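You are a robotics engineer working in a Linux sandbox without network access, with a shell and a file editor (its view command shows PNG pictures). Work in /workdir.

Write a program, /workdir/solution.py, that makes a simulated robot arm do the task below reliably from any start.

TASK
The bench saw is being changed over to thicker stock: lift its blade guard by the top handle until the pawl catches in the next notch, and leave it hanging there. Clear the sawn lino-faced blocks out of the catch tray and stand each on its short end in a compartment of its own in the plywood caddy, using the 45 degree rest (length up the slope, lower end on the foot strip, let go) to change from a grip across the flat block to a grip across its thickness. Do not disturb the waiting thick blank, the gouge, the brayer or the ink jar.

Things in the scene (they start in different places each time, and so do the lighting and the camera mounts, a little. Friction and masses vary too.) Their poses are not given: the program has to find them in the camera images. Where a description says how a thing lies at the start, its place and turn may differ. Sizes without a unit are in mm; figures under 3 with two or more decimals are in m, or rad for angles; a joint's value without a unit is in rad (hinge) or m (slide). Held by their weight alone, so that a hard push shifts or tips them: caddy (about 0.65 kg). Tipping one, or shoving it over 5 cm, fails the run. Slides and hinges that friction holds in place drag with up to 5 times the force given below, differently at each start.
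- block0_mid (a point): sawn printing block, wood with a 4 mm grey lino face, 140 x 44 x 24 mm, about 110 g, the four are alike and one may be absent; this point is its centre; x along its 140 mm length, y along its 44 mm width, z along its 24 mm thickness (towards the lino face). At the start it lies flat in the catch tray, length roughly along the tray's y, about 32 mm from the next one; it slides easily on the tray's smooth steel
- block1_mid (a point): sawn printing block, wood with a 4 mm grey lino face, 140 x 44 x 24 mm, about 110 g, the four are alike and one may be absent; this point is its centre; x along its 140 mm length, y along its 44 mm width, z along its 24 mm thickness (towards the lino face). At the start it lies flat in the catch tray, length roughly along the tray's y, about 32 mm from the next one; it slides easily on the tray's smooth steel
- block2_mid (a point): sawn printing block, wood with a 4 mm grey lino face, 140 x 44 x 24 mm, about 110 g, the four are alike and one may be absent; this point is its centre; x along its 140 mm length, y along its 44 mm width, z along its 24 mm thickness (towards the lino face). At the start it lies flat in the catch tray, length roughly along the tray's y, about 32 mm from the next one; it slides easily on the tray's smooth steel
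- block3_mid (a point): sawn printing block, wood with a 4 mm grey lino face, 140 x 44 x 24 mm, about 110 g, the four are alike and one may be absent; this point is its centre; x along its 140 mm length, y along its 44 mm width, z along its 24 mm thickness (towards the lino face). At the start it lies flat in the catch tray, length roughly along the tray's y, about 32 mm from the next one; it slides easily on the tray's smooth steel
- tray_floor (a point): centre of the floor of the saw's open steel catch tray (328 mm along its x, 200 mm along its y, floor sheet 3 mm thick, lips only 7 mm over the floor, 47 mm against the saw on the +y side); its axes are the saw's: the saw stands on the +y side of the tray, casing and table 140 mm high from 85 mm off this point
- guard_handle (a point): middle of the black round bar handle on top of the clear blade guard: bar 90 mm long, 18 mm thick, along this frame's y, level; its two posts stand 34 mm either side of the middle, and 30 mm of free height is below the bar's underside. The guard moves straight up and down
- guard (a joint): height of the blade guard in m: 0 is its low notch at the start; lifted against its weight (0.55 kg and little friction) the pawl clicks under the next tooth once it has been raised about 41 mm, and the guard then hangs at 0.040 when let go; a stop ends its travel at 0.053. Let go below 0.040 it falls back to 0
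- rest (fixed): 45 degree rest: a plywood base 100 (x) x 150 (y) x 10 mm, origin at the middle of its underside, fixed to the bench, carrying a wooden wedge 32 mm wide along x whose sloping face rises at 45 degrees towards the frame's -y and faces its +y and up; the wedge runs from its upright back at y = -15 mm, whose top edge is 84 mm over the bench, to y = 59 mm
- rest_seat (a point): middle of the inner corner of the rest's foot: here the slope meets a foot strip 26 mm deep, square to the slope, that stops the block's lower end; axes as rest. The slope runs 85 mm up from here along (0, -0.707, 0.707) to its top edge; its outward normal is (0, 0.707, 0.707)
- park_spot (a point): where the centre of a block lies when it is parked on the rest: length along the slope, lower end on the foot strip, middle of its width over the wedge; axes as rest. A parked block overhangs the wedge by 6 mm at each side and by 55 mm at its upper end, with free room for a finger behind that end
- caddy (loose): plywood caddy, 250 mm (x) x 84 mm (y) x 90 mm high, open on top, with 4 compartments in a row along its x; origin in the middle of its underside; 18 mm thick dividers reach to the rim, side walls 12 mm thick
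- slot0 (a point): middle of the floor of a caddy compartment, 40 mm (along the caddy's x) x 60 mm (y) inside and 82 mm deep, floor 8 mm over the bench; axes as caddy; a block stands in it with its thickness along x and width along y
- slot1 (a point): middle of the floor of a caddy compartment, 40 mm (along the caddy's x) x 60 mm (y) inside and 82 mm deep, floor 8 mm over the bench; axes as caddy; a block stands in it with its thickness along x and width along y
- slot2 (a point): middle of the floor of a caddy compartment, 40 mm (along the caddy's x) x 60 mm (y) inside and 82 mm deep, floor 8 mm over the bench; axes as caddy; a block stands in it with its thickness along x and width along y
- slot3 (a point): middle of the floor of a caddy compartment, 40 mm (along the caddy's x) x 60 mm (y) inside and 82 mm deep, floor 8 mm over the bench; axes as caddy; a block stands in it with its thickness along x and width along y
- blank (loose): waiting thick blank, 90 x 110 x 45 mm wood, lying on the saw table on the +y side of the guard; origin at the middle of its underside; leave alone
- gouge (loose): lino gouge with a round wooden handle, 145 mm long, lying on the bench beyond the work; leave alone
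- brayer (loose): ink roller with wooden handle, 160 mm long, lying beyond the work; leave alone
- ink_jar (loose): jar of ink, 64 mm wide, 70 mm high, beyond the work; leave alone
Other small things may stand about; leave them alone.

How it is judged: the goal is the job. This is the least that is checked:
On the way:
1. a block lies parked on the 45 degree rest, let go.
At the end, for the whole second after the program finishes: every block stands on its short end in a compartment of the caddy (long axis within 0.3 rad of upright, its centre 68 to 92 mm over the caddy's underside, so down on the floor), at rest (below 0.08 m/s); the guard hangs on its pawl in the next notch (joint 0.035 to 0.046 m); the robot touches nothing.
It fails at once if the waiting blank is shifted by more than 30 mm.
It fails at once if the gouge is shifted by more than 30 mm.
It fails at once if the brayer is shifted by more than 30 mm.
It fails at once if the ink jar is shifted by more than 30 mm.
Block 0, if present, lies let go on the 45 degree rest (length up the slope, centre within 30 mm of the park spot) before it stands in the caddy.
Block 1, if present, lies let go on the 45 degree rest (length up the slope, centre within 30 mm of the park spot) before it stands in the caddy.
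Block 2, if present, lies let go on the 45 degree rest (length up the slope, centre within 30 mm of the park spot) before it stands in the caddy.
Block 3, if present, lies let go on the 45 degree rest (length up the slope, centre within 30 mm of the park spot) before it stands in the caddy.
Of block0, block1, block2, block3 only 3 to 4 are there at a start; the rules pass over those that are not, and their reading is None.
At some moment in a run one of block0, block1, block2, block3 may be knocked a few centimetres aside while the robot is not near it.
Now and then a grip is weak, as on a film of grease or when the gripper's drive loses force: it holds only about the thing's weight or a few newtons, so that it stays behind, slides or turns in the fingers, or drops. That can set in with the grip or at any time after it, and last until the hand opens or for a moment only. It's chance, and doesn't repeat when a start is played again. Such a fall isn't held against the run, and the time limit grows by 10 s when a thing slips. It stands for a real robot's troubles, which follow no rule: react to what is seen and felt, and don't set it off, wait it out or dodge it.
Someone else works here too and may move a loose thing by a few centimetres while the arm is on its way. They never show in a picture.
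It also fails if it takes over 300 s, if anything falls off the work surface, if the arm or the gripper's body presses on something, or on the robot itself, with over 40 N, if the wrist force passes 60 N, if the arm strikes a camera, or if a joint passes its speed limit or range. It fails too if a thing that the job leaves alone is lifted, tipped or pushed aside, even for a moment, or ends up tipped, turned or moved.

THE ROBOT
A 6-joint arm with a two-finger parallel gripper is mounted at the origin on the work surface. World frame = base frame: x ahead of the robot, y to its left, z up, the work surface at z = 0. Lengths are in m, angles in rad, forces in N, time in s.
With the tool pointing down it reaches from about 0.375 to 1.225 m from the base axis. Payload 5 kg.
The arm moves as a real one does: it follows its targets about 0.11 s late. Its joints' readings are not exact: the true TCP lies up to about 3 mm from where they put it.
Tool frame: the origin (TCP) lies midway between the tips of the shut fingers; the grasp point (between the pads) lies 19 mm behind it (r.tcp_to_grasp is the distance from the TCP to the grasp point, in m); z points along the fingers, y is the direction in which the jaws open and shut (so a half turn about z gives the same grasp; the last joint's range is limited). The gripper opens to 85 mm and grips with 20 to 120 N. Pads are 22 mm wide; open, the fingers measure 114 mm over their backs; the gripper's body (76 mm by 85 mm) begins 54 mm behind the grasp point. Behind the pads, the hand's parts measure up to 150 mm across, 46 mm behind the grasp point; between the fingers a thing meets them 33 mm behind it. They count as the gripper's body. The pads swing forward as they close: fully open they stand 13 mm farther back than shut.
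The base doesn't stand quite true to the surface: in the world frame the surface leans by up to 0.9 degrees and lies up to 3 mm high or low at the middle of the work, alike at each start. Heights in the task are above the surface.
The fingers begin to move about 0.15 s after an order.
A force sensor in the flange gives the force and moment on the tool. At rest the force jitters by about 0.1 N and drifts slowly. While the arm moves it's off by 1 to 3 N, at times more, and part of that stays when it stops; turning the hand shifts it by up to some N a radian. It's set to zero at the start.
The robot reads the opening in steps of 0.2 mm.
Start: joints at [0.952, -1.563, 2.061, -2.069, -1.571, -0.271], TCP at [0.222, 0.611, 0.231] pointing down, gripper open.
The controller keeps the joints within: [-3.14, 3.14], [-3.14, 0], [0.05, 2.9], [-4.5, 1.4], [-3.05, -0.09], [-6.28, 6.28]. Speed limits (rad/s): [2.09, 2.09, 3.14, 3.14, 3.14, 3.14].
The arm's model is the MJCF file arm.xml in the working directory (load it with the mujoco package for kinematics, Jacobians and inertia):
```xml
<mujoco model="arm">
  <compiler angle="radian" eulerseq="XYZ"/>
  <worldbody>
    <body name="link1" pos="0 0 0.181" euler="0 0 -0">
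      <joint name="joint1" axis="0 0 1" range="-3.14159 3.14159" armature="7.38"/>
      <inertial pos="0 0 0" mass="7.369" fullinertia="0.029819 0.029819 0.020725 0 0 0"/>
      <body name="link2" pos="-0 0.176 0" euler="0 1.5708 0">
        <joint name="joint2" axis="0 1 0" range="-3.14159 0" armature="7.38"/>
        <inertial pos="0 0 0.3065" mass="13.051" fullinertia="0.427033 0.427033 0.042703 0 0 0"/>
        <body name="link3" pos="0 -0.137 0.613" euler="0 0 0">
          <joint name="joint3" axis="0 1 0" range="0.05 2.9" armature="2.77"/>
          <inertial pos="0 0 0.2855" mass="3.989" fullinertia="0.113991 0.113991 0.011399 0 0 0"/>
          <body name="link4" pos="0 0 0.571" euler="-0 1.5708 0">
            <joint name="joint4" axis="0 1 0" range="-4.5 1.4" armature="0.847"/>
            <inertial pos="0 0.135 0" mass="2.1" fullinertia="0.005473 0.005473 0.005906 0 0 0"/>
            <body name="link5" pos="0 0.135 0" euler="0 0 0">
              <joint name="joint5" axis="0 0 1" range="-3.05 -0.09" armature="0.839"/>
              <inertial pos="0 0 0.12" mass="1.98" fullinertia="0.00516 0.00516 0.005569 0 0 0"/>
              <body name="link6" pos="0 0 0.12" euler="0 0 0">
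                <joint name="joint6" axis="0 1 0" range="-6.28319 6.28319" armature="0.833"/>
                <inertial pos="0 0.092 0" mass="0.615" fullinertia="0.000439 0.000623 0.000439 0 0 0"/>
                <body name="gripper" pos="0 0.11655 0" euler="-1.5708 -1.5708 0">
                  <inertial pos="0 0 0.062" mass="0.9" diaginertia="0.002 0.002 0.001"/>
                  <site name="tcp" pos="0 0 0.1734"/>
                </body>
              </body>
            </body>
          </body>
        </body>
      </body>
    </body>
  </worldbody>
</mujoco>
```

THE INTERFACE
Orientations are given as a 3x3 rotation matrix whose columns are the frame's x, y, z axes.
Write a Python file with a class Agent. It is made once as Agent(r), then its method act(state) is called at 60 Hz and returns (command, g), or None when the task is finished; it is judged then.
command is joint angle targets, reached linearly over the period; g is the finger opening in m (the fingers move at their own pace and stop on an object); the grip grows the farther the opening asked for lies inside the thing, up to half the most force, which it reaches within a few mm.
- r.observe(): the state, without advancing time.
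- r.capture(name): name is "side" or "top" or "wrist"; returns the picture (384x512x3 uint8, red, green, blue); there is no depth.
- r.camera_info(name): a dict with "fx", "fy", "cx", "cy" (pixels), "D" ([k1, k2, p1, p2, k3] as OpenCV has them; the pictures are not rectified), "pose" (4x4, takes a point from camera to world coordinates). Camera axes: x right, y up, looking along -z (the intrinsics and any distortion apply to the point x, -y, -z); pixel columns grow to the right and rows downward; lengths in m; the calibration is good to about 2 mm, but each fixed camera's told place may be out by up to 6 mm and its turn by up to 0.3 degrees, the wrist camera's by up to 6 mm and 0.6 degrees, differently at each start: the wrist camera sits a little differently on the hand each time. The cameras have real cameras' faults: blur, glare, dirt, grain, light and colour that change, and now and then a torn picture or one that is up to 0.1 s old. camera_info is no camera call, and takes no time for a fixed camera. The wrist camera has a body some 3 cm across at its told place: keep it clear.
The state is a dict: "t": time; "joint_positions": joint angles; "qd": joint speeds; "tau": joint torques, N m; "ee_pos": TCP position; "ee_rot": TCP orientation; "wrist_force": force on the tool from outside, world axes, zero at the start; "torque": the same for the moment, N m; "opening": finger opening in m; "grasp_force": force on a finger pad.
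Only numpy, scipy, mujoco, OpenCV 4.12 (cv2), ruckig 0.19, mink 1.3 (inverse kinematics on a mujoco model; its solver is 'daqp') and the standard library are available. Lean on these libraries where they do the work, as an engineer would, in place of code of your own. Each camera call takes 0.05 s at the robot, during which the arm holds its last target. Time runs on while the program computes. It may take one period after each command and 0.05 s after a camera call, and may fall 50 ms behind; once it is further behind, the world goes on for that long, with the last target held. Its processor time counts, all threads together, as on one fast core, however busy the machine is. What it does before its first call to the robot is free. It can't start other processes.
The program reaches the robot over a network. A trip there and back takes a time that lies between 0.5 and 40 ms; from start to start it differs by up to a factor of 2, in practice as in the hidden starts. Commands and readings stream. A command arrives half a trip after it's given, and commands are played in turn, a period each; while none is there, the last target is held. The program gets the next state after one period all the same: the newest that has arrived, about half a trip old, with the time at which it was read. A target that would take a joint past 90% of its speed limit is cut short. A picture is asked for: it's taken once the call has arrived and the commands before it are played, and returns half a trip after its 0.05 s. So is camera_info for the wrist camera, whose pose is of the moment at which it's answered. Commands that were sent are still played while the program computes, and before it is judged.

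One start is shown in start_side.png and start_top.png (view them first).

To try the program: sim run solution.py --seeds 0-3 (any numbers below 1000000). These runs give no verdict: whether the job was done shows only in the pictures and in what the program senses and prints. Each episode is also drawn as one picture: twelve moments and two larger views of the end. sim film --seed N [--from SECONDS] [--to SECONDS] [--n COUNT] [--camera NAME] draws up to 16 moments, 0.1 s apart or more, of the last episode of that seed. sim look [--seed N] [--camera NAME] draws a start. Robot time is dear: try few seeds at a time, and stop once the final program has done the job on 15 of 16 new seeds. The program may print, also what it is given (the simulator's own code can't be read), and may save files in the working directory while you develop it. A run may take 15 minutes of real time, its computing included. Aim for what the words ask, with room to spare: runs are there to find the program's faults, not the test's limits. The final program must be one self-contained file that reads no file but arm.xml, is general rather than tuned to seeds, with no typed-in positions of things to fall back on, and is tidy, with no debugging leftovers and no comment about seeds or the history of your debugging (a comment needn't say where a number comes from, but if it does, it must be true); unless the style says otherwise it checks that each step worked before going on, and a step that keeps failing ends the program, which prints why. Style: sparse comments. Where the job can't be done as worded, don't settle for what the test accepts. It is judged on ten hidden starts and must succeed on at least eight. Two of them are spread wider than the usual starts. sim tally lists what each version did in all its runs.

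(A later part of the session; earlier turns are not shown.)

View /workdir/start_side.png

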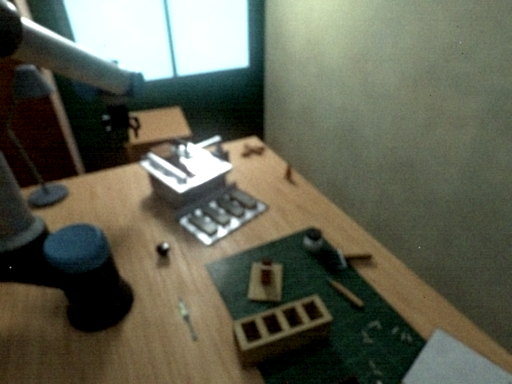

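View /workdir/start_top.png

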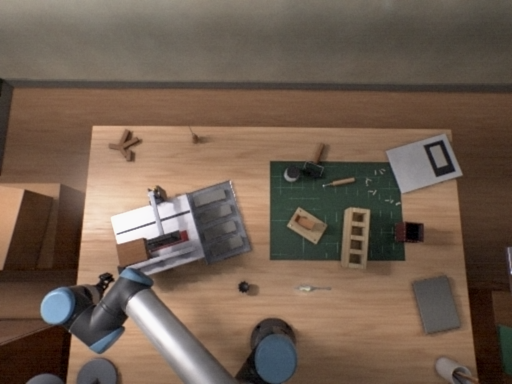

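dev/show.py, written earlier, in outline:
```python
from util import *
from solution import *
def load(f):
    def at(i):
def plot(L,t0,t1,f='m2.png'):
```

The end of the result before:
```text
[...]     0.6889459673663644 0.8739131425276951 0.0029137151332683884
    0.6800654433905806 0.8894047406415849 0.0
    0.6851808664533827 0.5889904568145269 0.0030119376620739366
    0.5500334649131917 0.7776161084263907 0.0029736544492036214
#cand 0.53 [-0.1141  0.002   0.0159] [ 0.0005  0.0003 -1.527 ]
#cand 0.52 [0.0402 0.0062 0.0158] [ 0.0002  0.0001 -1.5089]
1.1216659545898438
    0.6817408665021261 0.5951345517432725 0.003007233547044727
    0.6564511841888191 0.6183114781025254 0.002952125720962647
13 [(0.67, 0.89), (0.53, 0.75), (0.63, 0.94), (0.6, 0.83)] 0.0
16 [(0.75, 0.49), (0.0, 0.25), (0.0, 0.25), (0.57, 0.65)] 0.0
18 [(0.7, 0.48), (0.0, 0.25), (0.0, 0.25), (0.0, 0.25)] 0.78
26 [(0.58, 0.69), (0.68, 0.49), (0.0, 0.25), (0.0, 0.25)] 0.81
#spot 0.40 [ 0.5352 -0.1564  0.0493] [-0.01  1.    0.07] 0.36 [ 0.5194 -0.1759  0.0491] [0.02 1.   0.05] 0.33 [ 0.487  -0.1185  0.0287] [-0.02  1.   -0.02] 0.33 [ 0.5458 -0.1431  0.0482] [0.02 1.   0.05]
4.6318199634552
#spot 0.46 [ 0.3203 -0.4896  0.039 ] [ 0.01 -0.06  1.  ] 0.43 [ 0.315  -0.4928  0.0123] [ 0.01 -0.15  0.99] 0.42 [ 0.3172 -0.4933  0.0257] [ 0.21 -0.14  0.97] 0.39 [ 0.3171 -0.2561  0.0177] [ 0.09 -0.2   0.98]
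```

```bash
cd /workdir; python3 dev/show.py data/run_220292429.pkl "[11,12]" 2; sim run dev/dbg.py --seeds 2
```

View /workdir/m.png

```text
seed 2: ran (143.42 s, 16.5 s of it while the program computed)
  peaks (forces smoothed over 0.04 s; joint_speed as a share of its limit): {'wrist_N': 32.34, 'joint_speed': 0.75}; upsets: ['block3 knocked at 58.8 s', 'caddy was moved 19 mm at 63.3 s']
  printed:
    data/r_220521608.pkl
     13.3 s  [7] #calib [-0.0004 -0.0036 -0.001 ] [ 0.0024 -0.0039 -0.0042] [0.77, 0.82, 0.83]
     17.4 s  [9] #cand 0.64 [ 0.1161 -0.0016  0.0153] [-0.0003  0.0001  1.5452]
     17.4 s  [9] #cand 0.60 [-0.0367  0.0019  0.0153] [-0.0001  0.0001  1.5613]
     17.4 s  [9] #cand 0.45 [ 0.0401 -0.0053  0.0153] [-0.      0.0002 -1.5199]
     17.4 s  [9] #cand 0.27 [ 0.0414 -0.0324  0.0153] [ 0.      0.0002 -1.5274]
     21.9 s  [12] #spot 0.55 [0.5713 0.1362 0.0141] [-0.01 -0.01  1.  ] 0.42 [0.5716 0.1105 0.0128] [-0.04 -0.02  1.  ] 0.41 [0.4509 0.029  0.031 ] [0.1  0.99 0.03] 0.39 [0.4681 0.0287 0.0314] [0.1  0.99 0.03]
     21.9 s  [12] #pick gap 0.0080 cost 0.00
     25.1 s  [13] #hover 0.72 [-0.0014 -0.0007 -0.    ] [-0.     -0.0003  0.0079]
     29.0 s  [13] recovering: the grip is weak
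     32.9 s  [15] #cand 0.64 [ 0.1161 -0.0016  0.0153] [-0.0003  0.0001  1.5452]
     32.9 s  [15] #cand 0.61 [-0.0367  0.002   0.0153] [-0.0001  0.0001  1.5608]
     32.9 s  [15] #cand 0.46 [ 0.0399 -0.0058  0.0153] [-0.      0.0001 -1.5171]
     32.9 s  [15] #pick gap 0.0080 cost 0.00
     34.5 s  [16] #hover 0.71 [ 0.0012  0.0006 -0.0001] [-0.      0.0007  0.0066]
     38.4 s  [16] recovering: the grip is weak
     42.4 s  [18] #cand 0.64 [ 0.116  -0.0016  0.0153] [-0.0003  0.0001  1.5448]
     42.4 s  [18] #cand 0.61 [-0.0367  0.0018  0.0153] [-0.0001  0.0001  1.5615]
     42.4 s  [18] #cand 0.44 [ 0.04   -0.0055  0.0153] [ 0.      0.0001 -1.5186]
     42.4 s  [18] #cand 0.27 [ 0.0415 -0.0323  0.0153] [ 0.      0.0002 -1.5247]
     47.0 s  [21] #spot 0.56 [0.5708 0.1363 0.0143] [-0.01 -0.01  1.  ] 0.40 [0.4509 0.029  0.0309] [0.1  0.99 0.03] 0.40 [0.5719 0.1105 0.0123] [-0.04  0.    1.  ] 0.40 [0.4681 0.0287 0.0313] [0.1  0.99 0.03]
     47.0 s  [21] #pick gap 0.0080 cost 0.00
     49.6 s  [22] #hover 0.73 [-0.0016 -0.0005 -0.0001] [ 0.0001 -0.0006  0.0069]
     55.9 s  [23] #in hand 0.65 0.68 [ 0.0005  0.     -0.0016] [-0.     -0.0245 -0.    ]
     60.2 s  [23] #seated False False [ 0.0011 -0.0002 -0.0005]
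     61.5 s  [24] #regrip merit 0.029
     63.6 s  [25] #parked 0.77 [0.0008 0.0009 0.0004] [-0.0021  0.0113 -0.0067]
     67.7 s  [25] recovering: the grip is weak
     73.4 s  [28] #caddy 0.54 [ 0.0178 -0.0009  0.0003] [ 0.    -0.     0.065]
     73.4 s  [28] #spot 0.75 [ 0.5465 -0.1426  0.0813] [0.7  0.04 0.71] 0.17 [ 0.4116 -0.3117  0.0754] [1.   0.   0.02] 0.17 [ 0.4682 -0.321   0.0758] [1.   0.   0.01] 0.00 [ 0.523  -0.1261  0.0138] [0.12 0.06 0.99]
     75.1 s  [29] #regrip merit 0.029
     77.5 s  [30] #parked 0.74 [0.     0.0002 0.    ] [-0.002  -0.0003 -0.0039]
     84.0 s  [31] #in hand 0.68 0.65 [-0.002  -0.0025  0.    ] [-0.    -0.     0.011]
     84.0 s  [31] #caddy 0.80 [ 0.018  -0.007   0.0004] [-0.     -0.      0.0005]
     91.2 s  [31] #floor -0.0004
     92.4 s  [32] #stored 0.62 [-0.0002  0.0004 -0.0006]
     92.4 s  [32] a block stands in compartment 0
     95.5 s  [34] #cand 0.61 [-0.0367  0.002   0.0153] [-0.0001  0.0001  1.561 ]
     95.5 s  [34] #cand 0.57 [0.0831 0.0295 0.0153] [-0.     -0.      1.5504]
     95.5 s  [34] #cand 0.04 [0.1295 0.0137 0.0153] [ 0.0002  0.0002 -1.5513]
     95.5 s  [34] #cand 0.04 [ 0.1297 -0.0326  0.0153] [0.     0.     1.5637]
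     95.5 s  [34] #cand 0.00 [0.1297 0.0471 0.0153] [ 0.0001  0.0001 -1.5387]
     95.5 s  [34] #pick gap 0.0080 cost 0.00
     97.4 s  [35] #hover 0.70 [0.0004 0.0004 0.    ] [-0.      0.      0.0045]
       FORCED DROP 103.5 [ 0.5494 -0.1362  0.1208]
    103.7 s  [36] #in hand 0.41 0.47 [0.0003 0.     0.0003] [ 0.      0.0035 -0.    ]
    105.4 s  [36] recovering: the block met something above the rest
    110.7 s  [39] #spot 0.76 [ 0.5468 -0.1408  0.0845] [0.54 0.03 0.84] 0.31 [ 0.551  -0.139   0.1006] [ 0.01 -0.03  1.  ] 0.24 [0.544  0.0259 0.0293] [ 0.   -0.2   0.98] 0.00 [ 0.522  -0.127   0.0097] [-0.02 -0.04  1.  ]
    113.0 s  [40] #regrip merit -0.001
    113.0 s  [40] recovering: there is no clear way for the arm
    118.3 s  [43] #caddy 0.78 [-0.0013  0.      0.0005] [ 0.     -0.     -0.0002]
    118.3 s  [43] #spot 0.76 [ 0.5465 -0.1407  0.0842] [0.54 0.03 0.84] 0.11 [ 0.5569 -0.1331  0.1028] [-0.05  0.    1.  ] 0.00 [ 0.5253 -0.1235  0.0082] [-0.03 -0.04  1.  ] 0.00 [ 0.5656 -0.1593  0.0025] [-0.03  0.14  0.99]
    120.4 s  [44] #regrip merit -0.002
    120.4 s  [44] recovering: there is no clear way for the arm
    125.8 s  [47] #caddy 0.78 [0.0001 0.0001 0.0003] [ 0.      0.     -0.0003]
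    125.8 s  [47] #spot 0.76 [ 0.5465 -0.1408  0.0843] [0.54 0.03 0.84] 0.30 [ 0.5509 -0.139   0.1004] [ 0.01 -0.01  1.  ] 0.00 [ 0.5221 -0.1272  0.0099] [-0.01 -0.04  1.  ] 0.00 [ 0.5656 -0.1593  0.0025] [-0.03  0.14  0.99]
    127.8 s  [48] #regrip merit -0.002
    127.8 s  [48] recovering: there is no clear way for the arm
    133.1 s  [51] #caddy 0.78 [0.     0.     0.0002] [ 0. -0.  0.]
    133.1 s  [51] #spot 0.76 [ 0.5465 -0.1408  0.0843] [0.55 0.03 0.84] 0.30 [ 0.5509 -0.139   0.1004] [ 0.01 -0.01  1.  ] 0.00 [ 0.522  -0.1272  0.0099] [-0.01 -0.04  1.  ] 0.00 [ 0.5656 -0.1593  0.0024] [-0.03  0.14  0.99]
    134.9 s  [52] #regrip merit -0.002
    134.9 s  [52] recovering: there is no clear way for the arm
    140.2 s  [55] #caddy 0.78 [0.     0.     0.0002] [ 0.     -0.     -0.0001]
    140.2 s  [55] #spot 0.76 [ 0.5466 -0.1408  0.0844] [0.54 0.03 0.84] 0.30 [ 0.5509 -0.139   0.1004] [ 0.01 -0.01  1.  ] 0.00 [ 0.5221 -0.1272  0.0099] [-0.01 -0.04  1.  ] 0.00 [ 0.5656 -0.1593  0.0025] [-0.03  0.14  0.99]
    141.9 s  [56] #regrip merit -0.002
    141.9 s  [56] giving up: there is no clear way for the arm
    bench [ 0.0002  0.0001  1.     -0.0023] z@.6 -0.0022366163208351005
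seed 2 drawn, picture: /workdir/pics/film_10_2.png
1 run
```

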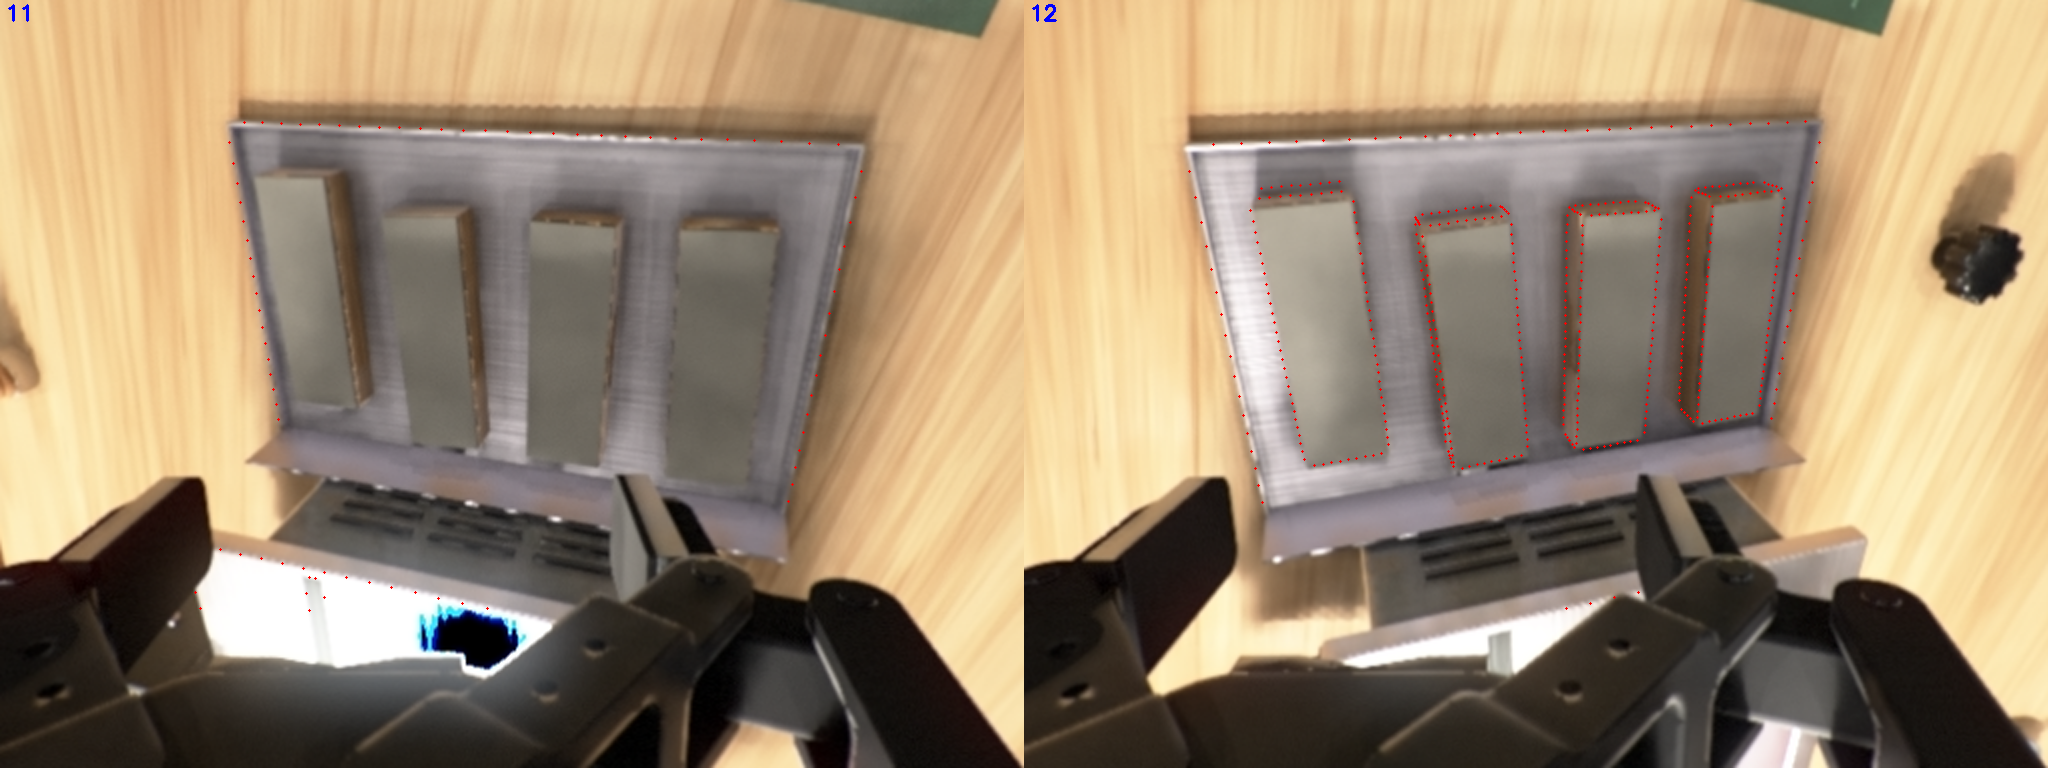

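```bash
cd /workdir; python3 dev/show.py data/r_220521608.pkl "[8,9,10,11,12,26,27,28,36,37,38,39]" 1 26,70; python3 - <<'E'
import sys;sys.path.insert(0,'dev')
from show import *
L,A,at=load('data/r_220521608.pkl');T=L['trace']
for t in (29.0,67.7):
    k=(T[:,0]>t-.6)&(T[:,0]<t+.4);print(T[k][::3][:,[0,7,8,9]])
E
```

View /workdir/m.png

```text
[[28.4083  0.0512  0.      0.0448]
 [28.4583  0.0494  0.      0.0431]
 [28.5083  0.0477  0.      0.0413]
 [28.5583  0.046   0.      0.0396]
 [28.6083  0.0441  0.8776  0.0378]
 [28.6583  0.0431 43.7987  0.0361]
 [28.7083  0.0428 59.3174  0.0343]
 [28.7583  0.0428 59.4138  0.0326]
 [28.8083  0.0426 61.4352  0.032 ]
 [28.8583  0.0426 61.7579  0.032 ]
 [28.9083  0.0437 13.2656  0.032 ]
 [28.9583  0.0439  4.1753  0.032 ]
 [29.0083  0.0439  3.0977  0.032 ]
 [29.0583  0.0439  3.028   0.0559]
 [29.1083  0.0439  2.9816  0.0559]
 [29.1583  0.0439  2.9831  0.0559]
 [29.2083  0.0441  0.3151  0.0559]
 [29.2583  0.051   0.      0.0559]
 [29.3083  0.0557  0.      0.0559]
 [29.3583  0.0559  0.      0.0559]]
[[67.1167  0.0302  0.      0.0238]
 [67.1667  0.0284  0.      0.0221]
 [67.2167  0.0267  0.      0.0203]
 [67.2667  0.025   0.178   0.0186]
 [67.3167  0.0235 33.4789  0.0168]
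 [67.3667  0.0233 58.5848  0.0151]
 [67.4167  0.0233 58.5824  0.0133]
 [67.4667  0.0233 58.5824  0.012 ]
 [67.5167  0.0233 59.1693  0.012 ]
 [67.5667  0.0237 25.079   0.012 ]
 [67.6167  0.0239  4.748   0.012 ]
 [67.6667  0.0239  3.1145  0.012 ]
 [67.7167  0.0239  2.8912  0.0359]
 [67.7667  0.0239  2.8619  0.0359]
 [67.8167  0.0239  2.8521  0.0359]
 [67.8667  0.0239  2.8499  0.0359]
 [67.9167  0.0286  0.      0.0359]
 [67.9667  0.0353  0.      0.0359]
 [68.0167  0.0359  0.      0.0359]
 [68.0667  0.0359  0.      0.0359]]
```

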